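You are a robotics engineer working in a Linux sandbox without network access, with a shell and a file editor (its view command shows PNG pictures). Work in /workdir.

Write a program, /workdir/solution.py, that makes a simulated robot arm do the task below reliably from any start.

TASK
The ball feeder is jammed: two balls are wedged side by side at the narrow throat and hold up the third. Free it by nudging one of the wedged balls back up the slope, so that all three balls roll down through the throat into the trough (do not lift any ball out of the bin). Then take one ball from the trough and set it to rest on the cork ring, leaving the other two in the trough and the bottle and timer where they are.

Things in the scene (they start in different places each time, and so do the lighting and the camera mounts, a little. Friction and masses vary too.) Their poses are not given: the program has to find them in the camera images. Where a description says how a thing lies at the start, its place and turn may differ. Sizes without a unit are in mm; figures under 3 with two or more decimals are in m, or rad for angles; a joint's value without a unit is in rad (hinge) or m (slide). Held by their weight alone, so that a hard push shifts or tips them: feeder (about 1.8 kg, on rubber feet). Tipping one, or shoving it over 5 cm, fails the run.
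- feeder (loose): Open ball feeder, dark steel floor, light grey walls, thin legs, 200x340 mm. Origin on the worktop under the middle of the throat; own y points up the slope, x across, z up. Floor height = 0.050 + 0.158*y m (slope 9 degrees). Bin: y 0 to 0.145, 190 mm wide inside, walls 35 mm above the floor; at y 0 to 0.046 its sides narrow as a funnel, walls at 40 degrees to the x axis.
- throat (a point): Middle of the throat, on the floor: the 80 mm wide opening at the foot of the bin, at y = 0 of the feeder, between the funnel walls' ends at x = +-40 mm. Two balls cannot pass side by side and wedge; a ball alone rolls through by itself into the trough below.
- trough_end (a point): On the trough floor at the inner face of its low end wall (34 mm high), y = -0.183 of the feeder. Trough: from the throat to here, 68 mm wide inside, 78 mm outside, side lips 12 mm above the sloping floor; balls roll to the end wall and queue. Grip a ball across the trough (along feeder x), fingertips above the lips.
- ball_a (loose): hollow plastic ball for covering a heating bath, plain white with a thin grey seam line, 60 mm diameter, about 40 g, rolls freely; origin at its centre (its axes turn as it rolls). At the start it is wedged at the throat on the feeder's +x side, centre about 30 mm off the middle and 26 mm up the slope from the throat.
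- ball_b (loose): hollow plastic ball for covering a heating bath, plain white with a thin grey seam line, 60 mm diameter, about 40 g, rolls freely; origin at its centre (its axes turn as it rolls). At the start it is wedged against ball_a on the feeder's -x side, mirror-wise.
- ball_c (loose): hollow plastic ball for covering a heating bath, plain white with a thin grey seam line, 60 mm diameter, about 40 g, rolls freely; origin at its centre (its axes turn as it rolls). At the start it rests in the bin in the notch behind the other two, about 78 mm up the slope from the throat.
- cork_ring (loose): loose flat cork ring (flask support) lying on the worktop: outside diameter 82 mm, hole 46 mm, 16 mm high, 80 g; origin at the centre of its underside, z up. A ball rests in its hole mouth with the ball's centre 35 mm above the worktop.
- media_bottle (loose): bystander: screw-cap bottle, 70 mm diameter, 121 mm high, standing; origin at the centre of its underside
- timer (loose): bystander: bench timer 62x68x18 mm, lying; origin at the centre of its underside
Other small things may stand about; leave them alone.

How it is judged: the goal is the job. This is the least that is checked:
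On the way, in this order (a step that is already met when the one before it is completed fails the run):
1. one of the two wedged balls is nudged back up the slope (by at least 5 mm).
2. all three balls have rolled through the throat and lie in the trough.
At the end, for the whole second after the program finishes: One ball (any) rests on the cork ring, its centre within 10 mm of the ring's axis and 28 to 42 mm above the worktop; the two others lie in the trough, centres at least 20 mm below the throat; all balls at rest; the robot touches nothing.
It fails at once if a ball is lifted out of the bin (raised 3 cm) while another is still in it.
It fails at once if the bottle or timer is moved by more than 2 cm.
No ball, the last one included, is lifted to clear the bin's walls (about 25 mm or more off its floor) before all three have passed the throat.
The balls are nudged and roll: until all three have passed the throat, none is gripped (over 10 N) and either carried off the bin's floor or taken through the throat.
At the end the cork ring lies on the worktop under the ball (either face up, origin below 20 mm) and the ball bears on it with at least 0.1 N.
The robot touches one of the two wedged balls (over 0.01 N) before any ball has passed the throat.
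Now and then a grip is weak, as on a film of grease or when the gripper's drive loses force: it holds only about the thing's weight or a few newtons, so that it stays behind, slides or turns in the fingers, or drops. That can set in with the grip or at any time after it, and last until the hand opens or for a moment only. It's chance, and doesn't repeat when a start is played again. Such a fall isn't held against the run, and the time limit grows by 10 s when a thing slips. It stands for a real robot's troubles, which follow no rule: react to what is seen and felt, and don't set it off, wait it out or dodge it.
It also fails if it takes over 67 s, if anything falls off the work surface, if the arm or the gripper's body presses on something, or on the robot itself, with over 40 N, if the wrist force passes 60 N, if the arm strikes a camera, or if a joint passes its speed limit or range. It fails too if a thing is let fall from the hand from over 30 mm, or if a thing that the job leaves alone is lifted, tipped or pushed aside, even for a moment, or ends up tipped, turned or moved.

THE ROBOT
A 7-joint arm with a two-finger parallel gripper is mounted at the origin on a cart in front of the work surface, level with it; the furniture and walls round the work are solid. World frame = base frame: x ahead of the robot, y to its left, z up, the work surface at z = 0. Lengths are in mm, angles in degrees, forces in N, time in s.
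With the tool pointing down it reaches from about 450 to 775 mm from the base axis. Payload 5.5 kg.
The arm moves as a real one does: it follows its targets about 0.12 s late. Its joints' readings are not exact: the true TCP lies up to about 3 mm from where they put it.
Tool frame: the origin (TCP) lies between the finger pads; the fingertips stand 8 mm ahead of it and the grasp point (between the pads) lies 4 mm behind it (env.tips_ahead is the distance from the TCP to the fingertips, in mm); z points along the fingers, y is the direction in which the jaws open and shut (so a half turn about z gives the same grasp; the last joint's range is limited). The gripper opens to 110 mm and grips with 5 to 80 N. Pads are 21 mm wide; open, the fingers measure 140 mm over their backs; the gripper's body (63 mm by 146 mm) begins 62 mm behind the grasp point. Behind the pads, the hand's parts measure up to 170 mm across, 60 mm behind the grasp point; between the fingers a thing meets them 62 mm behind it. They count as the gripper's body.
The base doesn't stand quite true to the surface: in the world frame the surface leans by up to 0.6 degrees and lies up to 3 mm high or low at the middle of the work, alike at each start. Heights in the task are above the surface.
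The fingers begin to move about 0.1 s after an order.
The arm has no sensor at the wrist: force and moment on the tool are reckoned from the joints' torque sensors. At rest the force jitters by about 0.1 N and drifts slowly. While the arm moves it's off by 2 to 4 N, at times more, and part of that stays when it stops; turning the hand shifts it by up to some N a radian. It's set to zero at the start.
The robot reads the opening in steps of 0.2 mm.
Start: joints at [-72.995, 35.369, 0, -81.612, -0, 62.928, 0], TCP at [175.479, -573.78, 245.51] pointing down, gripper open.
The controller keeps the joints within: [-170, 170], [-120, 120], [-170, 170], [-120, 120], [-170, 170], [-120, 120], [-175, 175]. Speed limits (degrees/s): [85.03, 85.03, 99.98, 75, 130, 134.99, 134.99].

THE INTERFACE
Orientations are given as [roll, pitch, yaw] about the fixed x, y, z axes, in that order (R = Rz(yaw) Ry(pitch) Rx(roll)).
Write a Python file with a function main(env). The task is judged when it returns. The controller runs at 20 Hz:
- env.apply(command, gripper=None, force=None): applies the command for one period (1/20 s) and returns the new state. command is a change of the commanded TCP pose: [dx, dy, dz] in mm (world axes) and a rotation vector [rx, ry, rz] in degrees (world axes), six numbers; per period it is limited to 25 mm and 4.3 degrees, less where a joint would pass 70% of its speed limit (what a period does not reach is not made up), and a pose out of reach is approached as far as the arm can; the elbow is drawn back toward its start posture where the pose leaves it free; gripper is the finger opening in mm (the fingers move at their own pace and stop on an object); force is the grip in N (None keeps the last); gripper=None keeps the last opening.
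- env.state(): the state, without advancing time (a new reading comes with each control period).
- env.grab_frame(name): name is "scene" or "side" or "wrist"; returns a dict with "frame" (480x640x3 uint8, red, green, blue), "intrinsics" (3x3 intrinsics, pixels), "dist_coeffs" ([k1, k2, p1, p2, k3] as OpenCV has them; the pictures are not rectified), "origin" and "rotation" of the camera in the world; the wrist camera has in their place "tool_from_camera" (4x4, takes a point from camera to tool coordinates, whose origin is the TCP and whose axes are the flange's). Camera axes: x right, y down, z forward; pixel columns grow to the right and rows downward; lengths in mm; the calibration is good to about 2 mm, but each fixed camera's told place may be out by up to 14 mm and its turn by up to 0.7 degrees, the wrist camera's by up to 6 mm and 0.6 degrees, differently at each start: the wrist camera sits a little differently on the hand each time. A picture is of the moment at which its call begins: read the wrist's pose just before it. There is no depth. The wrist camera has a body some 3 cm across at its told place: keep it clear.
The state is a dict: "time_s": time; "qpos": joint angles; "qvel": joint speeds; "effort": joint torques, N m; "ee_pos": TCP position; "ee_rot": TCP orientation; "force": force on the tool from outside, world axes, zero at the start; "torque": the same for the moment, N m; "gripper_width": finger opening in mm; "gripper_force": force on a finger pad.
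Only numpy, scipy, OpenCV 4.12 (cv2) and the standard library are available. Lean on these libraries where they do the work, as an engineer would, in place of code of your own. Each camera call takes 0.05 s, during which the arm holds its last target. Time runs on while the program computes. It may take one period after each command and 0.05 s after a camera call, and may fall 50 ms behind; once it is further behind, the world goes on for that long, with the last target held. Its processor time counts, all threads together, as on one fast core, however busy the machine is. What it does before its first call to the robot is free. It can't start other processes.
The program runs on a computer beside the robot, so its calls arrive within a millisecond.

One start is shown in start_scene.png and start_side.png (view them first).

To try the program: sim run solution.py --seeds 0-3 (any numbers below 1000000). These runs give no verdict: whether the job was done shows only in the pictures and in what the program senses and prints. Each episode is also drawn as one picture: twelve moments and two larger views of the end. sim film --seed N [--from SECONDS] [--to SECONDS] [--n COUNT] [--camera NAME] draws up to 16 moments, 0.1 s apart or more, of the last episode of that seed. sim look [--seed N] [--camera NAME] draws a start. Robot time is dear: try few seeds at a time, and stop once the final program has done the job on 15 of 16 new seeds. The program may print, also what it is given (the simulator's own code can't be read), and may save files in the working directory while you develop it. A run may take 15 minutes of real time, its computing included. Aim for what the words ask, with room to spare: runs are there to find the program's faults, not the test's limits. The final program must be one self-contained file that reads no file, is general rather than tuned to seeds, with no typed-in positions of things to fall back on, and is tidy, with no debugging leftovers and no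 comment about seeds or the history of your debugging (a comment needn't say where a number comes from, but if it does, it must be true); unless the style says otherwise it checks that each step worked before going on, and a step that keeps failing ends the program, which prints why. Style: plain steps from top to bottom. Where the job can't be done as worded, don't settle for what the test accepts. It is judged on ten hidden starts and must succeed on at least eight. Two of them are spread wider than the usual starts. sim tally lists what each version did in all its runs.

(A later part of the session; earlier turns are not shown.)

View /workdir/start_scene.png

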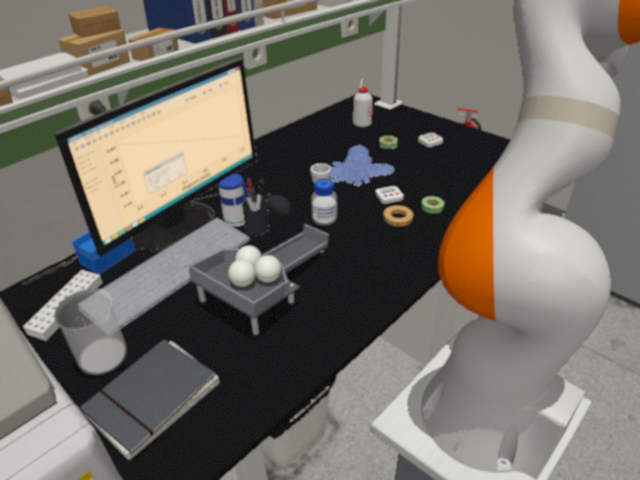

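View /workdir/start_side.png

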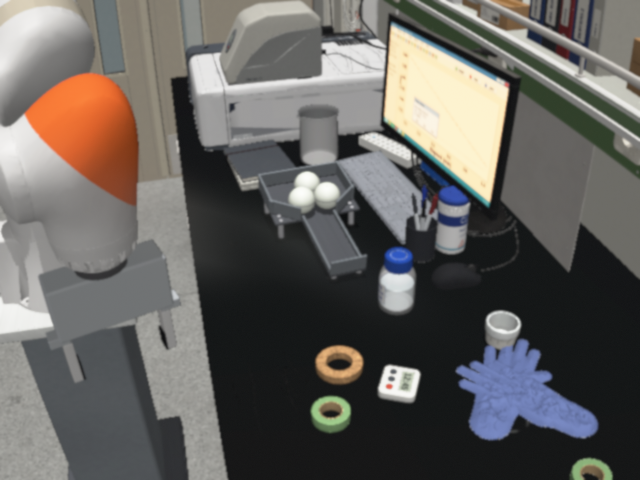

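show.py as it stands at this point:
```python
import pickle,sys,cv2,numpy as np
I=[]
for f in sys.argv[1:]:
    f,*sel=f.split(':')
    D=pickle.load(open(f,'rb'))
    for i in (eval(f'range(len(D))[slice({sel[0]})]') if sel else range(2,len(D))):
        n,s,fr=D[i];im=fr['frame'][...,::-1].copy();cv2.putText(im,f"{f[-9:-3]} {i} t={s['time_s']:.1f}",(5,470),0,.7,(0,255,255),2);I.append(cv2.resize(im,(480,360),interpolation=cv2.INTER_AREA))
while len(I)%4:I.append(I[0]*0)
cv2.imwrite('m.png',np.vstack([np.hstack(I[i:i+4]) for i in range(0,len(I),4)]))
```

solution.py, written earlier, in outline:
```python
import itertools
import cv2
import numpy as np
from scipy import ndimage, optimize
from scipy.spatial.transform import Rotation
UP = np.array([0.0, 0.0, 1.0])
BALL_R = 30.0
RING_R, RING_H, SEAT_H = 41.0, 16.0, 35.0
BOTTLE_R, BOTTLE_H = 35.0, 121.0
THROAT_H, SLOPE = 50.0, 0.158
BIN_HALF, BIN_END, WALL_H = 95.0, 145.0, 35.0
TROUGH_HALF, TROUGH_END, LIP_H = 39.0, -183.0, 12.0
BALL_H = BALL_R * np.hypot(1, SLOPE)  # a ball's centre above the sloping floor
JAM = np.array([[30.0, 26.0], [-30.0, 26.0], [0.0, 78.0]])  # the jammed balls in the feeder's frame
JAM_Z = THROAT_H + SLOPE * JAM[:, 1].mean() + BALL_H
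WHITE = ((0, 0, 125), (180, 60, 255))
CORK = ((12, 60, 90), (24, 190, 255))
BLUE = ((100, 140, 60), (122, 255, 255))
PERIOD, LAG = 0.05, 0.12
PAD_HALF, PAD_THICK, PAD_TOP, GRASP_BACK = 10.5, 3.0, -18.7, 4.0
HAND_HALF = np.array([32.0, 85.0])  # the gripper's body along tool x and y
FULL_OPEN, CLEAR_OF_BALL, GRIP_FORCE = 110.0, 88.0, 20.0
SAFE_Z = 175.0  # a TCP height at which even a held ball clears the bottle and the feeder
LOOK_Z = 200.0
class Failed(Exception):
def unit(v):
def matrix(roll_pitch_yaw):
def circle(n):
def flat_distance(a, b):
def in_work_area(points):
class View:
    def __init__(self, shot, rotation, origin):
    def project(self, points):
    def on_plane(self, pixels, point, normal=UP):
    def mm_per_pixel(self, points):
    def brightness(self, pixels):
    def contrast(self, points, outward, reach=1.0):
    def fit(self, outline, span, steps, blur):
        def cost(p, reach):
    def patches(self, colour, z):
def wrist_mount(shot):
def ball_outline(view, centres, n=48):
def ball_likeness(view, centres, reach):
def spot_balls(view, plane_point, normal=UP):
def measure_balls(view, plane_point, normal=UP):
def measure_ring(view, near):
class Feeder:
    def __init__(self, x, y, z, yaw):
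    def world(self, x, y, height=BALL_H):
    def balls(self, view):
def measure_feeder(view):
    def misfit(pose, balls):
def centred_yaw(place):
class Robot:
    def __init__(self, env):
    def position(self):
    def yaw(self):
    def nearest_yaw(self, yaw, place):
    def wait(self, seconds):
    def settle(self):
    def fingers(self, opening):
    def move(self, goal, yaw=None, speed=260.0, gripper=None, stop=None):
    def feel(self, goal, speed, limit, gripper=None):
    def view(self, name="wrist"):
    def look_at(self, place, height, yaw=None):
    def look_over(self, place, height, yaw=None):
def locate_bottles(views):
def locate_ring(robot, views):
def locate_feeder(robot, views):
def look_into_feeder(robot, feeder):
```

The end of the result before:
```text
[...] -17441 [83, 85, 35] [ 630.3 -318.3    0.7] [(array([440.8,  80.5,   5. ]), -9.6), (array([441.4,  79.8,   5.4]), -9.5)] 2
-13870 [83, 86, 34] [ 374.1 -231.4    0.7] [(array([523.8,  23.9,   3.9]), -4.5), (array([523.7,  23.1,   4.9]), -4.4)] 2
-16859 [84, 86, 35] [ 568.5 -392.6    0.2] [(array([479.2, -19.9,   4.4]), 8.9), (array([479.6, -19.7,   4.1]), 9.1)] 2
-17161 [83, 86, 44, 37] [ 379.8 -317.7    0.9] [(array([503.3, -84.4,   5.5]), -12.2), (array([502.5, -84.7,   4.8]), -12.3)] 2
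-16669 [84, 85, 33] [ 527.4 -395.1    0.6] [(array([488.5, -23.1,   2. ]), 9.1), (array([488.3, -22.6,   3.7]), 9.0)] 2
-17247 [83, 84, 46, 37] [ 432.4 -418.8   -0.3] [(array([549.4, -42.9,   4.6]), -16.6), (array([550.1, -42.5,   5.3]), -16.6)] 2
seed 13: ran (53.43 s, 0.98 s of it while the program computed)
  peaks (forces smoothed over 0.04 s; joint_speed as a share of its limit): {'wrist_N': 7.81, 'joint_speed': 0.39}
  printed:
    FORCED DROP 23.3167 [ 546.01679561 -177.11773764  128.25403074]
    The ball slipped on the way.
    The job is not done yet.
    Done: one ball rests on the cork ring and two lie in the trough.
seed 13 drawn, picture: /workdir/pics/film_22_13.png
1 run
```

```bash
cd /workdir; sim run solution.py --seeds 100-103; sim run solution.py --seeds 104-107
```

```text
seed 100: ran (34.83 s, 0.53 s of it while the program computed)
  peaks (forces smoothed over 0.04 s; joint_speed as a share of its limit): {'wrist_N': 4.7, 'joint_speed': 0.4}
  printed:
    Done: one ball rests on the cork ring and two lie in the trough.
seed 101: ran (36.38 s, 0.48 s of it while the program computed)
  peaks (forces smoothed over 0.04 s; joint_speed as a share of its limit): {'wrist_N': 11.19, 'joint_speed': 0.5}
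  printed:
    Done: one ball rests on the cork ring and two lie in the trough.
seed 102: ran (36.94 s, 0.34 s of it while the program computed)
  peaks (forces smoothed over 0.04 s; joint_speed as a share of its limit): {'wrist_N': 8.14, 'joint_speed': 0.64}
  printed:
    Done: one ball rests on the cork ring and two lie in the trough.
seed 103: ran (34.18 s, 0.48 s of it while the program computed)
  peaks (forces smoothed over 0.04 s; joint_speed as a share of its limit): {'wrist_N': 8.61, 'joint_speed': 0.55}
  printed:
    Done: one ball rests on the cork ring and two lie in the trough.
seed 100 drawn, picture: /workdir/pics/film_26_100.png
seed 101 drawn, picture: /workdir/pics/film_26_101.png
seed 102 drawn, picture: /workdir/pics/film_26_102.png
seed 103 drawn, picture: /workdir/pics/film_26_103.png
4 run
seed 104: ran (35.61 s, 0.56 s of it while the program computed)
  peaks (forces smoothed over 0.04 s; joint_speed as a share of its limit): {'wrist_N': 4.63, 'joint_speed': 0.42}
  printed:
    Done: one ball rests on the cork ring and two lie in the trough.
seed 105: ran (32.08 s, 1.43 s of it while the program computed)
  peaks (forces smoothed over 0.04 s; joint_speed as a share of its limit): {'wrist_N': 2.57, 'joint_speed': 0.41}
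  printed:
    The job is not done yet.
    The job is not done yet.
    The job is not done yet.
    The job is not done yet.
    Stopped: no ball would stay on the cork ring.
seed 106: ran (39.79 s, 0.99 s of it while the program computed)
  peaks (forces smoothed over 0.04 s; joint_speed as a share of its limit): {'wrist_N': 7.07, 'joint_speed': 0.52}
  printed:
    Done: one ball rests on the cork ring and two lie in the trough.
seed 107: ran (34.73 s, 0.33 s of it while the program computed)
  peaks (forces smoothed over 0.04 s; joint_speed as a share of its limit): {'wrist_N': 7.34, 'joint_speed': 0.44}
  printed:
    Done: one ball rests on the cork ring and two lie in the trough.
seed 104 drawn, picture: /workdir/pics/film_30_104.png
seed 105 drawn, picture: /workdir/pics/film_30_105.png
seed 106 drawn, picture: /workdir/pics/film_30_106.png
seed 107 drawn, picture: /workdir/pics/film_30_107.png
4 run
```

View /workdir/pics/film_30_105.png

```bash
cd /workdir; cat > rec.txt <<'E'

_main=main
def main(env):
    import pickle,time
    S=[]
    class W:
        tips_ahead=env.tips_ahead
        def state(s): return env.state()
        def apply(s,*a,**k):
            if env.state()['time_s']>UNTIL: raise Failed('enough')
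            return env.apply(*a,**k)
        def grab_frame(s,n):
            st=env.state();f=env.grab_frame(n);S.append((n,st,f));return f
    _main(W());pickle.dump(S,open('d/rec_%d.pk'%time.time(),'wb'))
E
(cat solution.py; echo UNTIL=20; cat rec.txt) > rec.py; sim run rec.py --seeds 105; python3 show.py $(ls d/rec*):3,15
```

View /workdir/m.png

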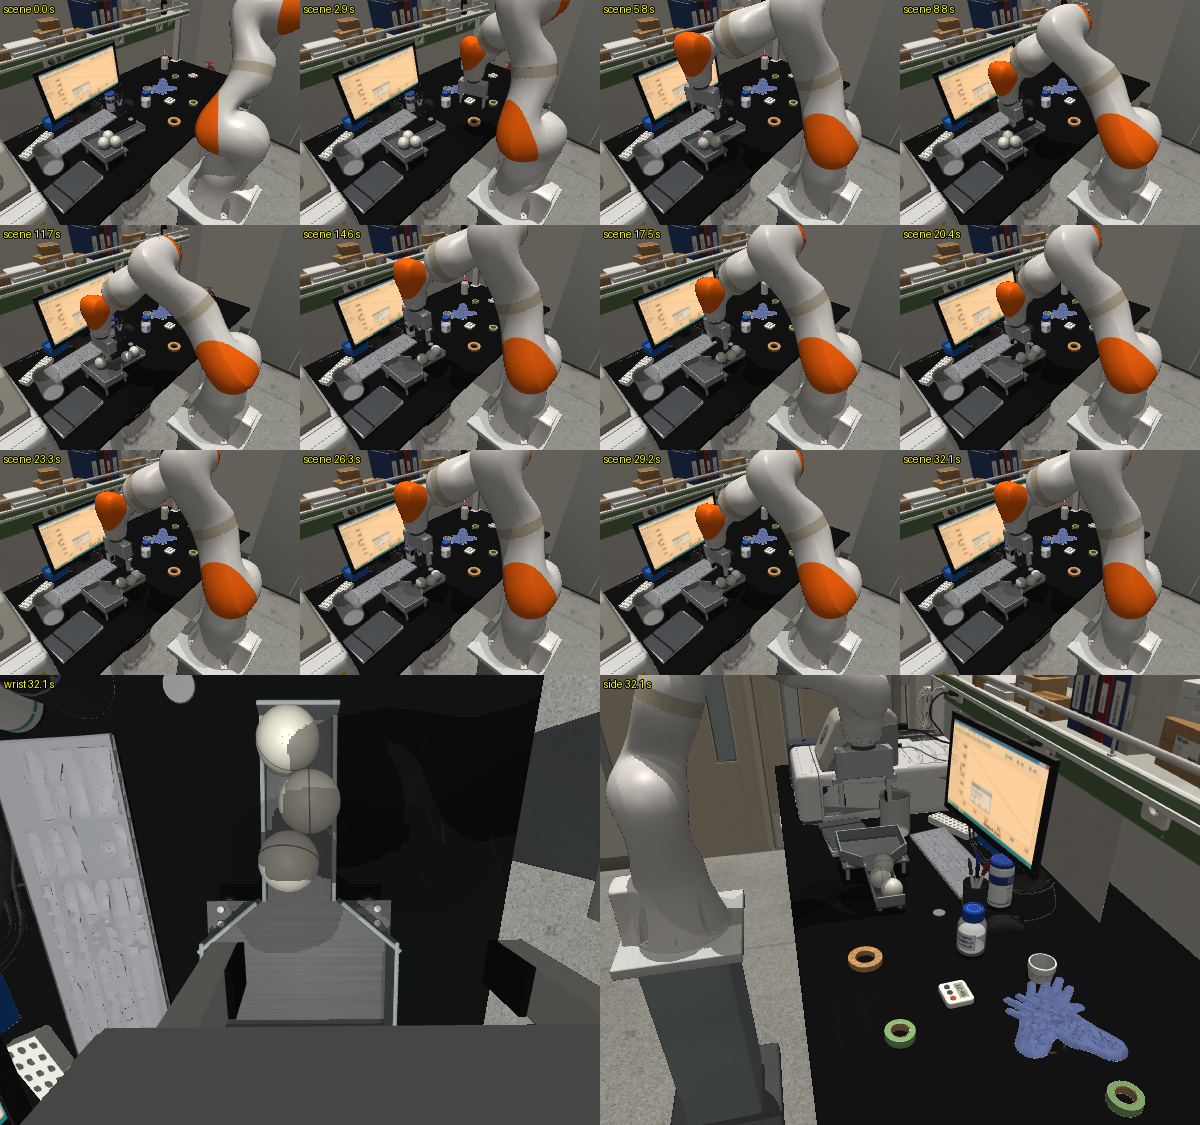

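```text
seed 105: ran (21.34 s, 0.59 s of it while the program computed)
  peaks (forces smoothed over 0.04 s; joint_speed as a share of its limit): {'wrist_N': 2.57, 'joint_speed': 0.41}
  printed:
    The job is not done yet.
    Stopped: enough.
seed 105 drawn, picture: /workdir/pics/film_31_105.png
1 run
```

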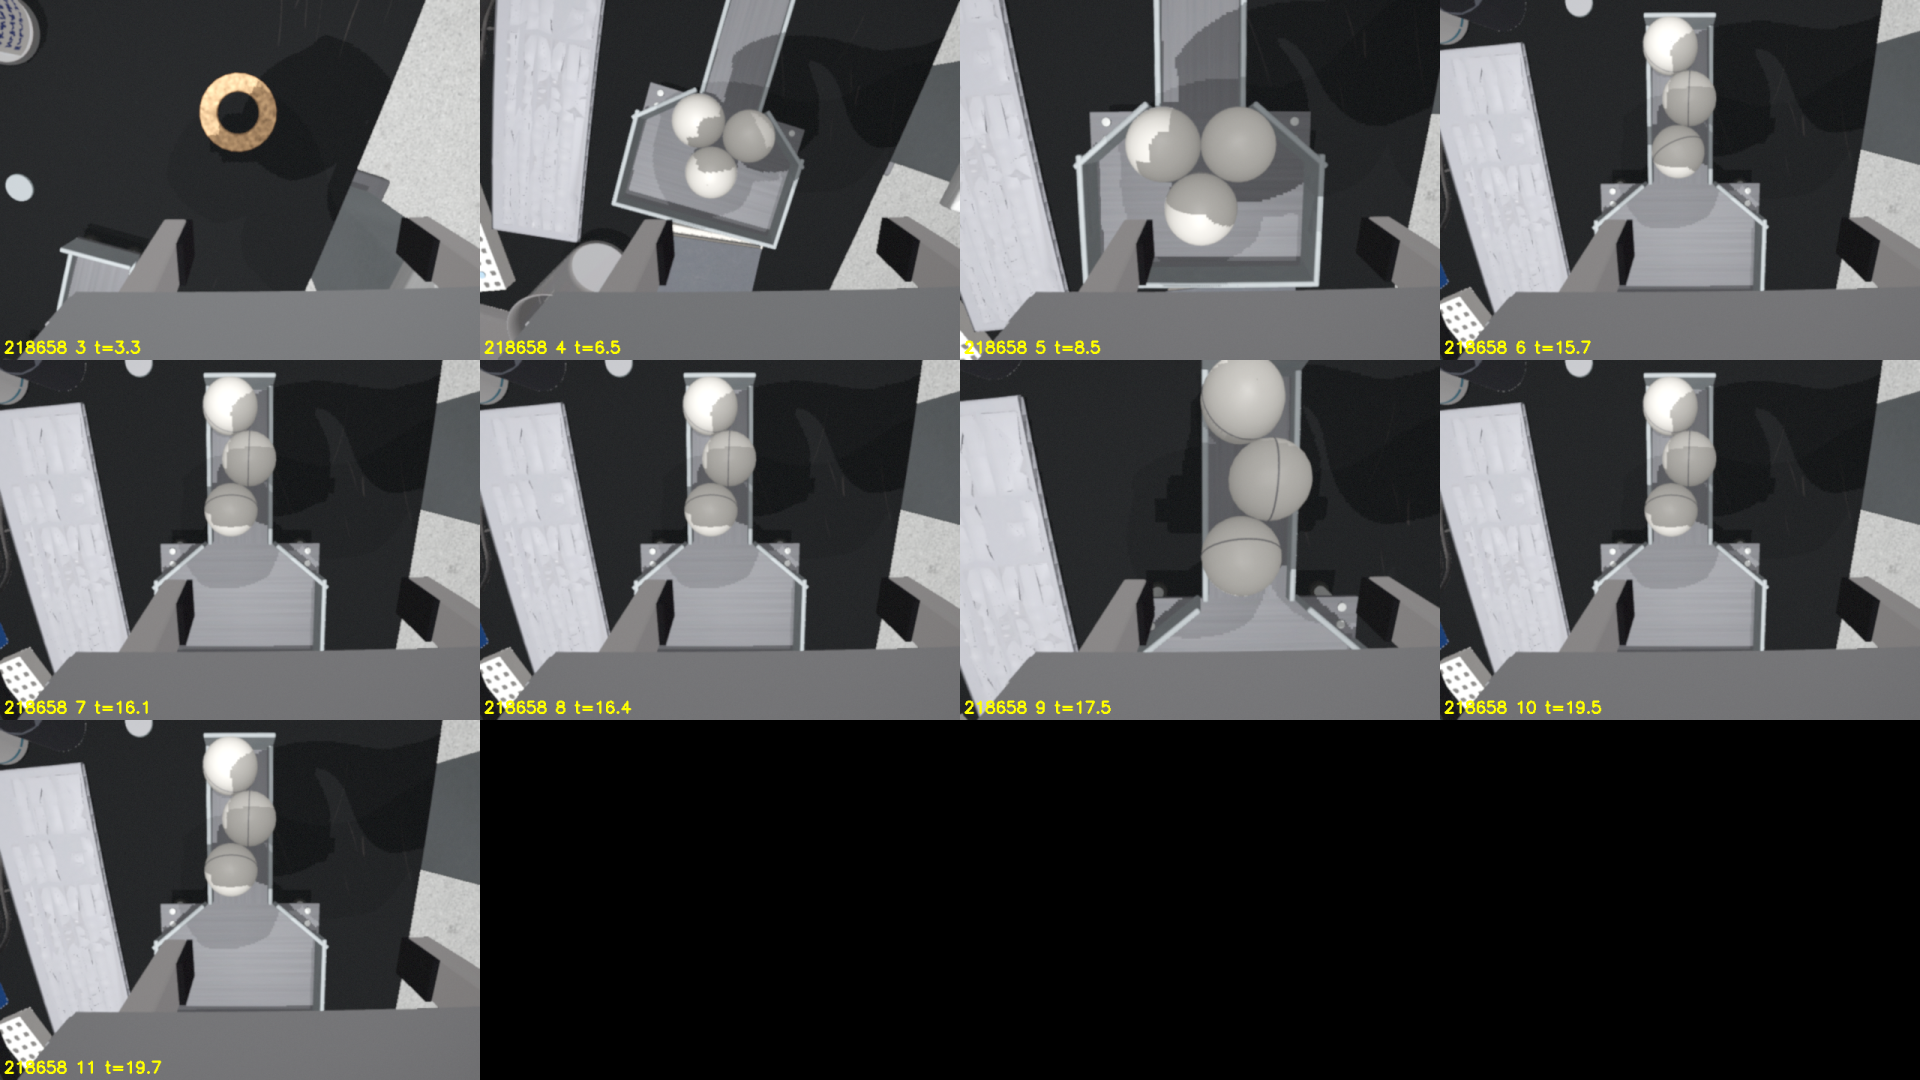

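```bash
cd /workdir; cat > t7.py <<'E'
import solution as S
from solution import *
import pickle,glob,sys
np.set_printoptions(precision=2,suppress=True,linewidth=200)
def mk(n,s,f,M,k,gain=1):
    f=dict(f);f['frame']=(f['frame']*gain).astype('u1')
    R=matrix(s['ee_rot']);v=View(f,R@M[:3,:3],s['ee_pos']+R@M[:3,3])
    rgb=cv2.undistort(f['frame'],v.K,f['dist_coeffs']).astype('f4')
    v.grey=cv2.GaussianBlur(rgb.min(2)+k*np.clip(rgb[...,0]-rgb[...,2],-25,25),(0,0),.7)
    return v
res={k:[] for k in (0,1,2)};dep=[]
for f in sorted(glob.glob('d/r*')+glob.glob('old/run*')):
    D=pickle.load(open(f,'rb'))
    if 'rec' in f: D=D[1:]
    M=wrist_mount(D[2][2]);fd=measure_feeder(mk(*D[4],M,0))
    truth=None
    for i,d in enumerate(D):
        if i<3 or d[0]!='wrist' or d[1]['gripper_width']<100 or d[1]['time_s']>18.5: continue
        v=mk(*d,M,1)
        if i<5: C=np.array([fd.world(*p) for p in JAM])
        else:
            B=fd.balls(v)
            if len(B)==3: truth=B
            if truth is None: continue
            C=np.array([fd.world(*p) for p in (truth if d[1]['ee_pos'][2]>200 else truth[-1:])])
        G=np.array([[a,b,0] for a in np.arange(-3,3.1,1.5) for b in np.arange(-3,3.1,1.5)])
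        for k in res:
            v=mk(*d,M,k)
            for c in C:
                r=30/v.mm_per_pixel(c);sc=ball_likeness(v,c+G,max(r/16,1.5));c2=(c+G)[sc.argmax()]
                res[k].append((sc.max(),np.mean(v.contrast(*ball_outline(v,c2),1.5)>5)))
                if k==0:
                    p=(v.project(c)+.7*r*circle(40)[:,:2]).astype(int).clip(0,[639,479]);dep.append((*np.percentile(v.hsv[p[:,1],p[:,0],2],[10]),np.percentile(v.hsv[p[:,1],p[:,0],1],90)))
for k,r in res.items(): r=np.array(r);print(k,len(r),np.sort(r[:,0])[:12],np.sort(r[:,1])[:12],np.median(r,0))
dep=np.array(dep);print(np.sort(dep[:,0])[:10],np.sort(dep[:,1])[-10:])
E
python3 t7.py
```

```text
0 176 [0.61 0.61 0.63 0.67 0.67 0.67 0.67 0.67 0.68 0.68 0.69 0.69] [0.65 0.69 0.71 0.73 0.75 0.79 0.79 0.81 0.81 0.83 0.83 0.83] [0.86 0.96]
1 176 [0.73 0.73 0.73 0.75 0.75 0.75 0.75 0.76 0.77 0.77 0.78 0.79] [0.81 0.81 0.81 0.83 0.83 0.85 0.85 0.85 0.85 0.88 0.88 0.88] [0.9  0.96]
2 176 [0.78 0.78 0.79 0.8  0.8  0.8  0.81 0.81 0.81 0.81 0.82 0.82] [0.85 0.85 0.88 0.88 0.88 0.88 0.88 0.88 0.9  0.9  0.9  0.9 ] [0.93 0.98]
[155.  156.6 156.9 157.  158.  158.  159.  160.  160.9 160.9] [33.  33.  33.  33.  33.  33.  33.  33.  33.1 33.1]
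```

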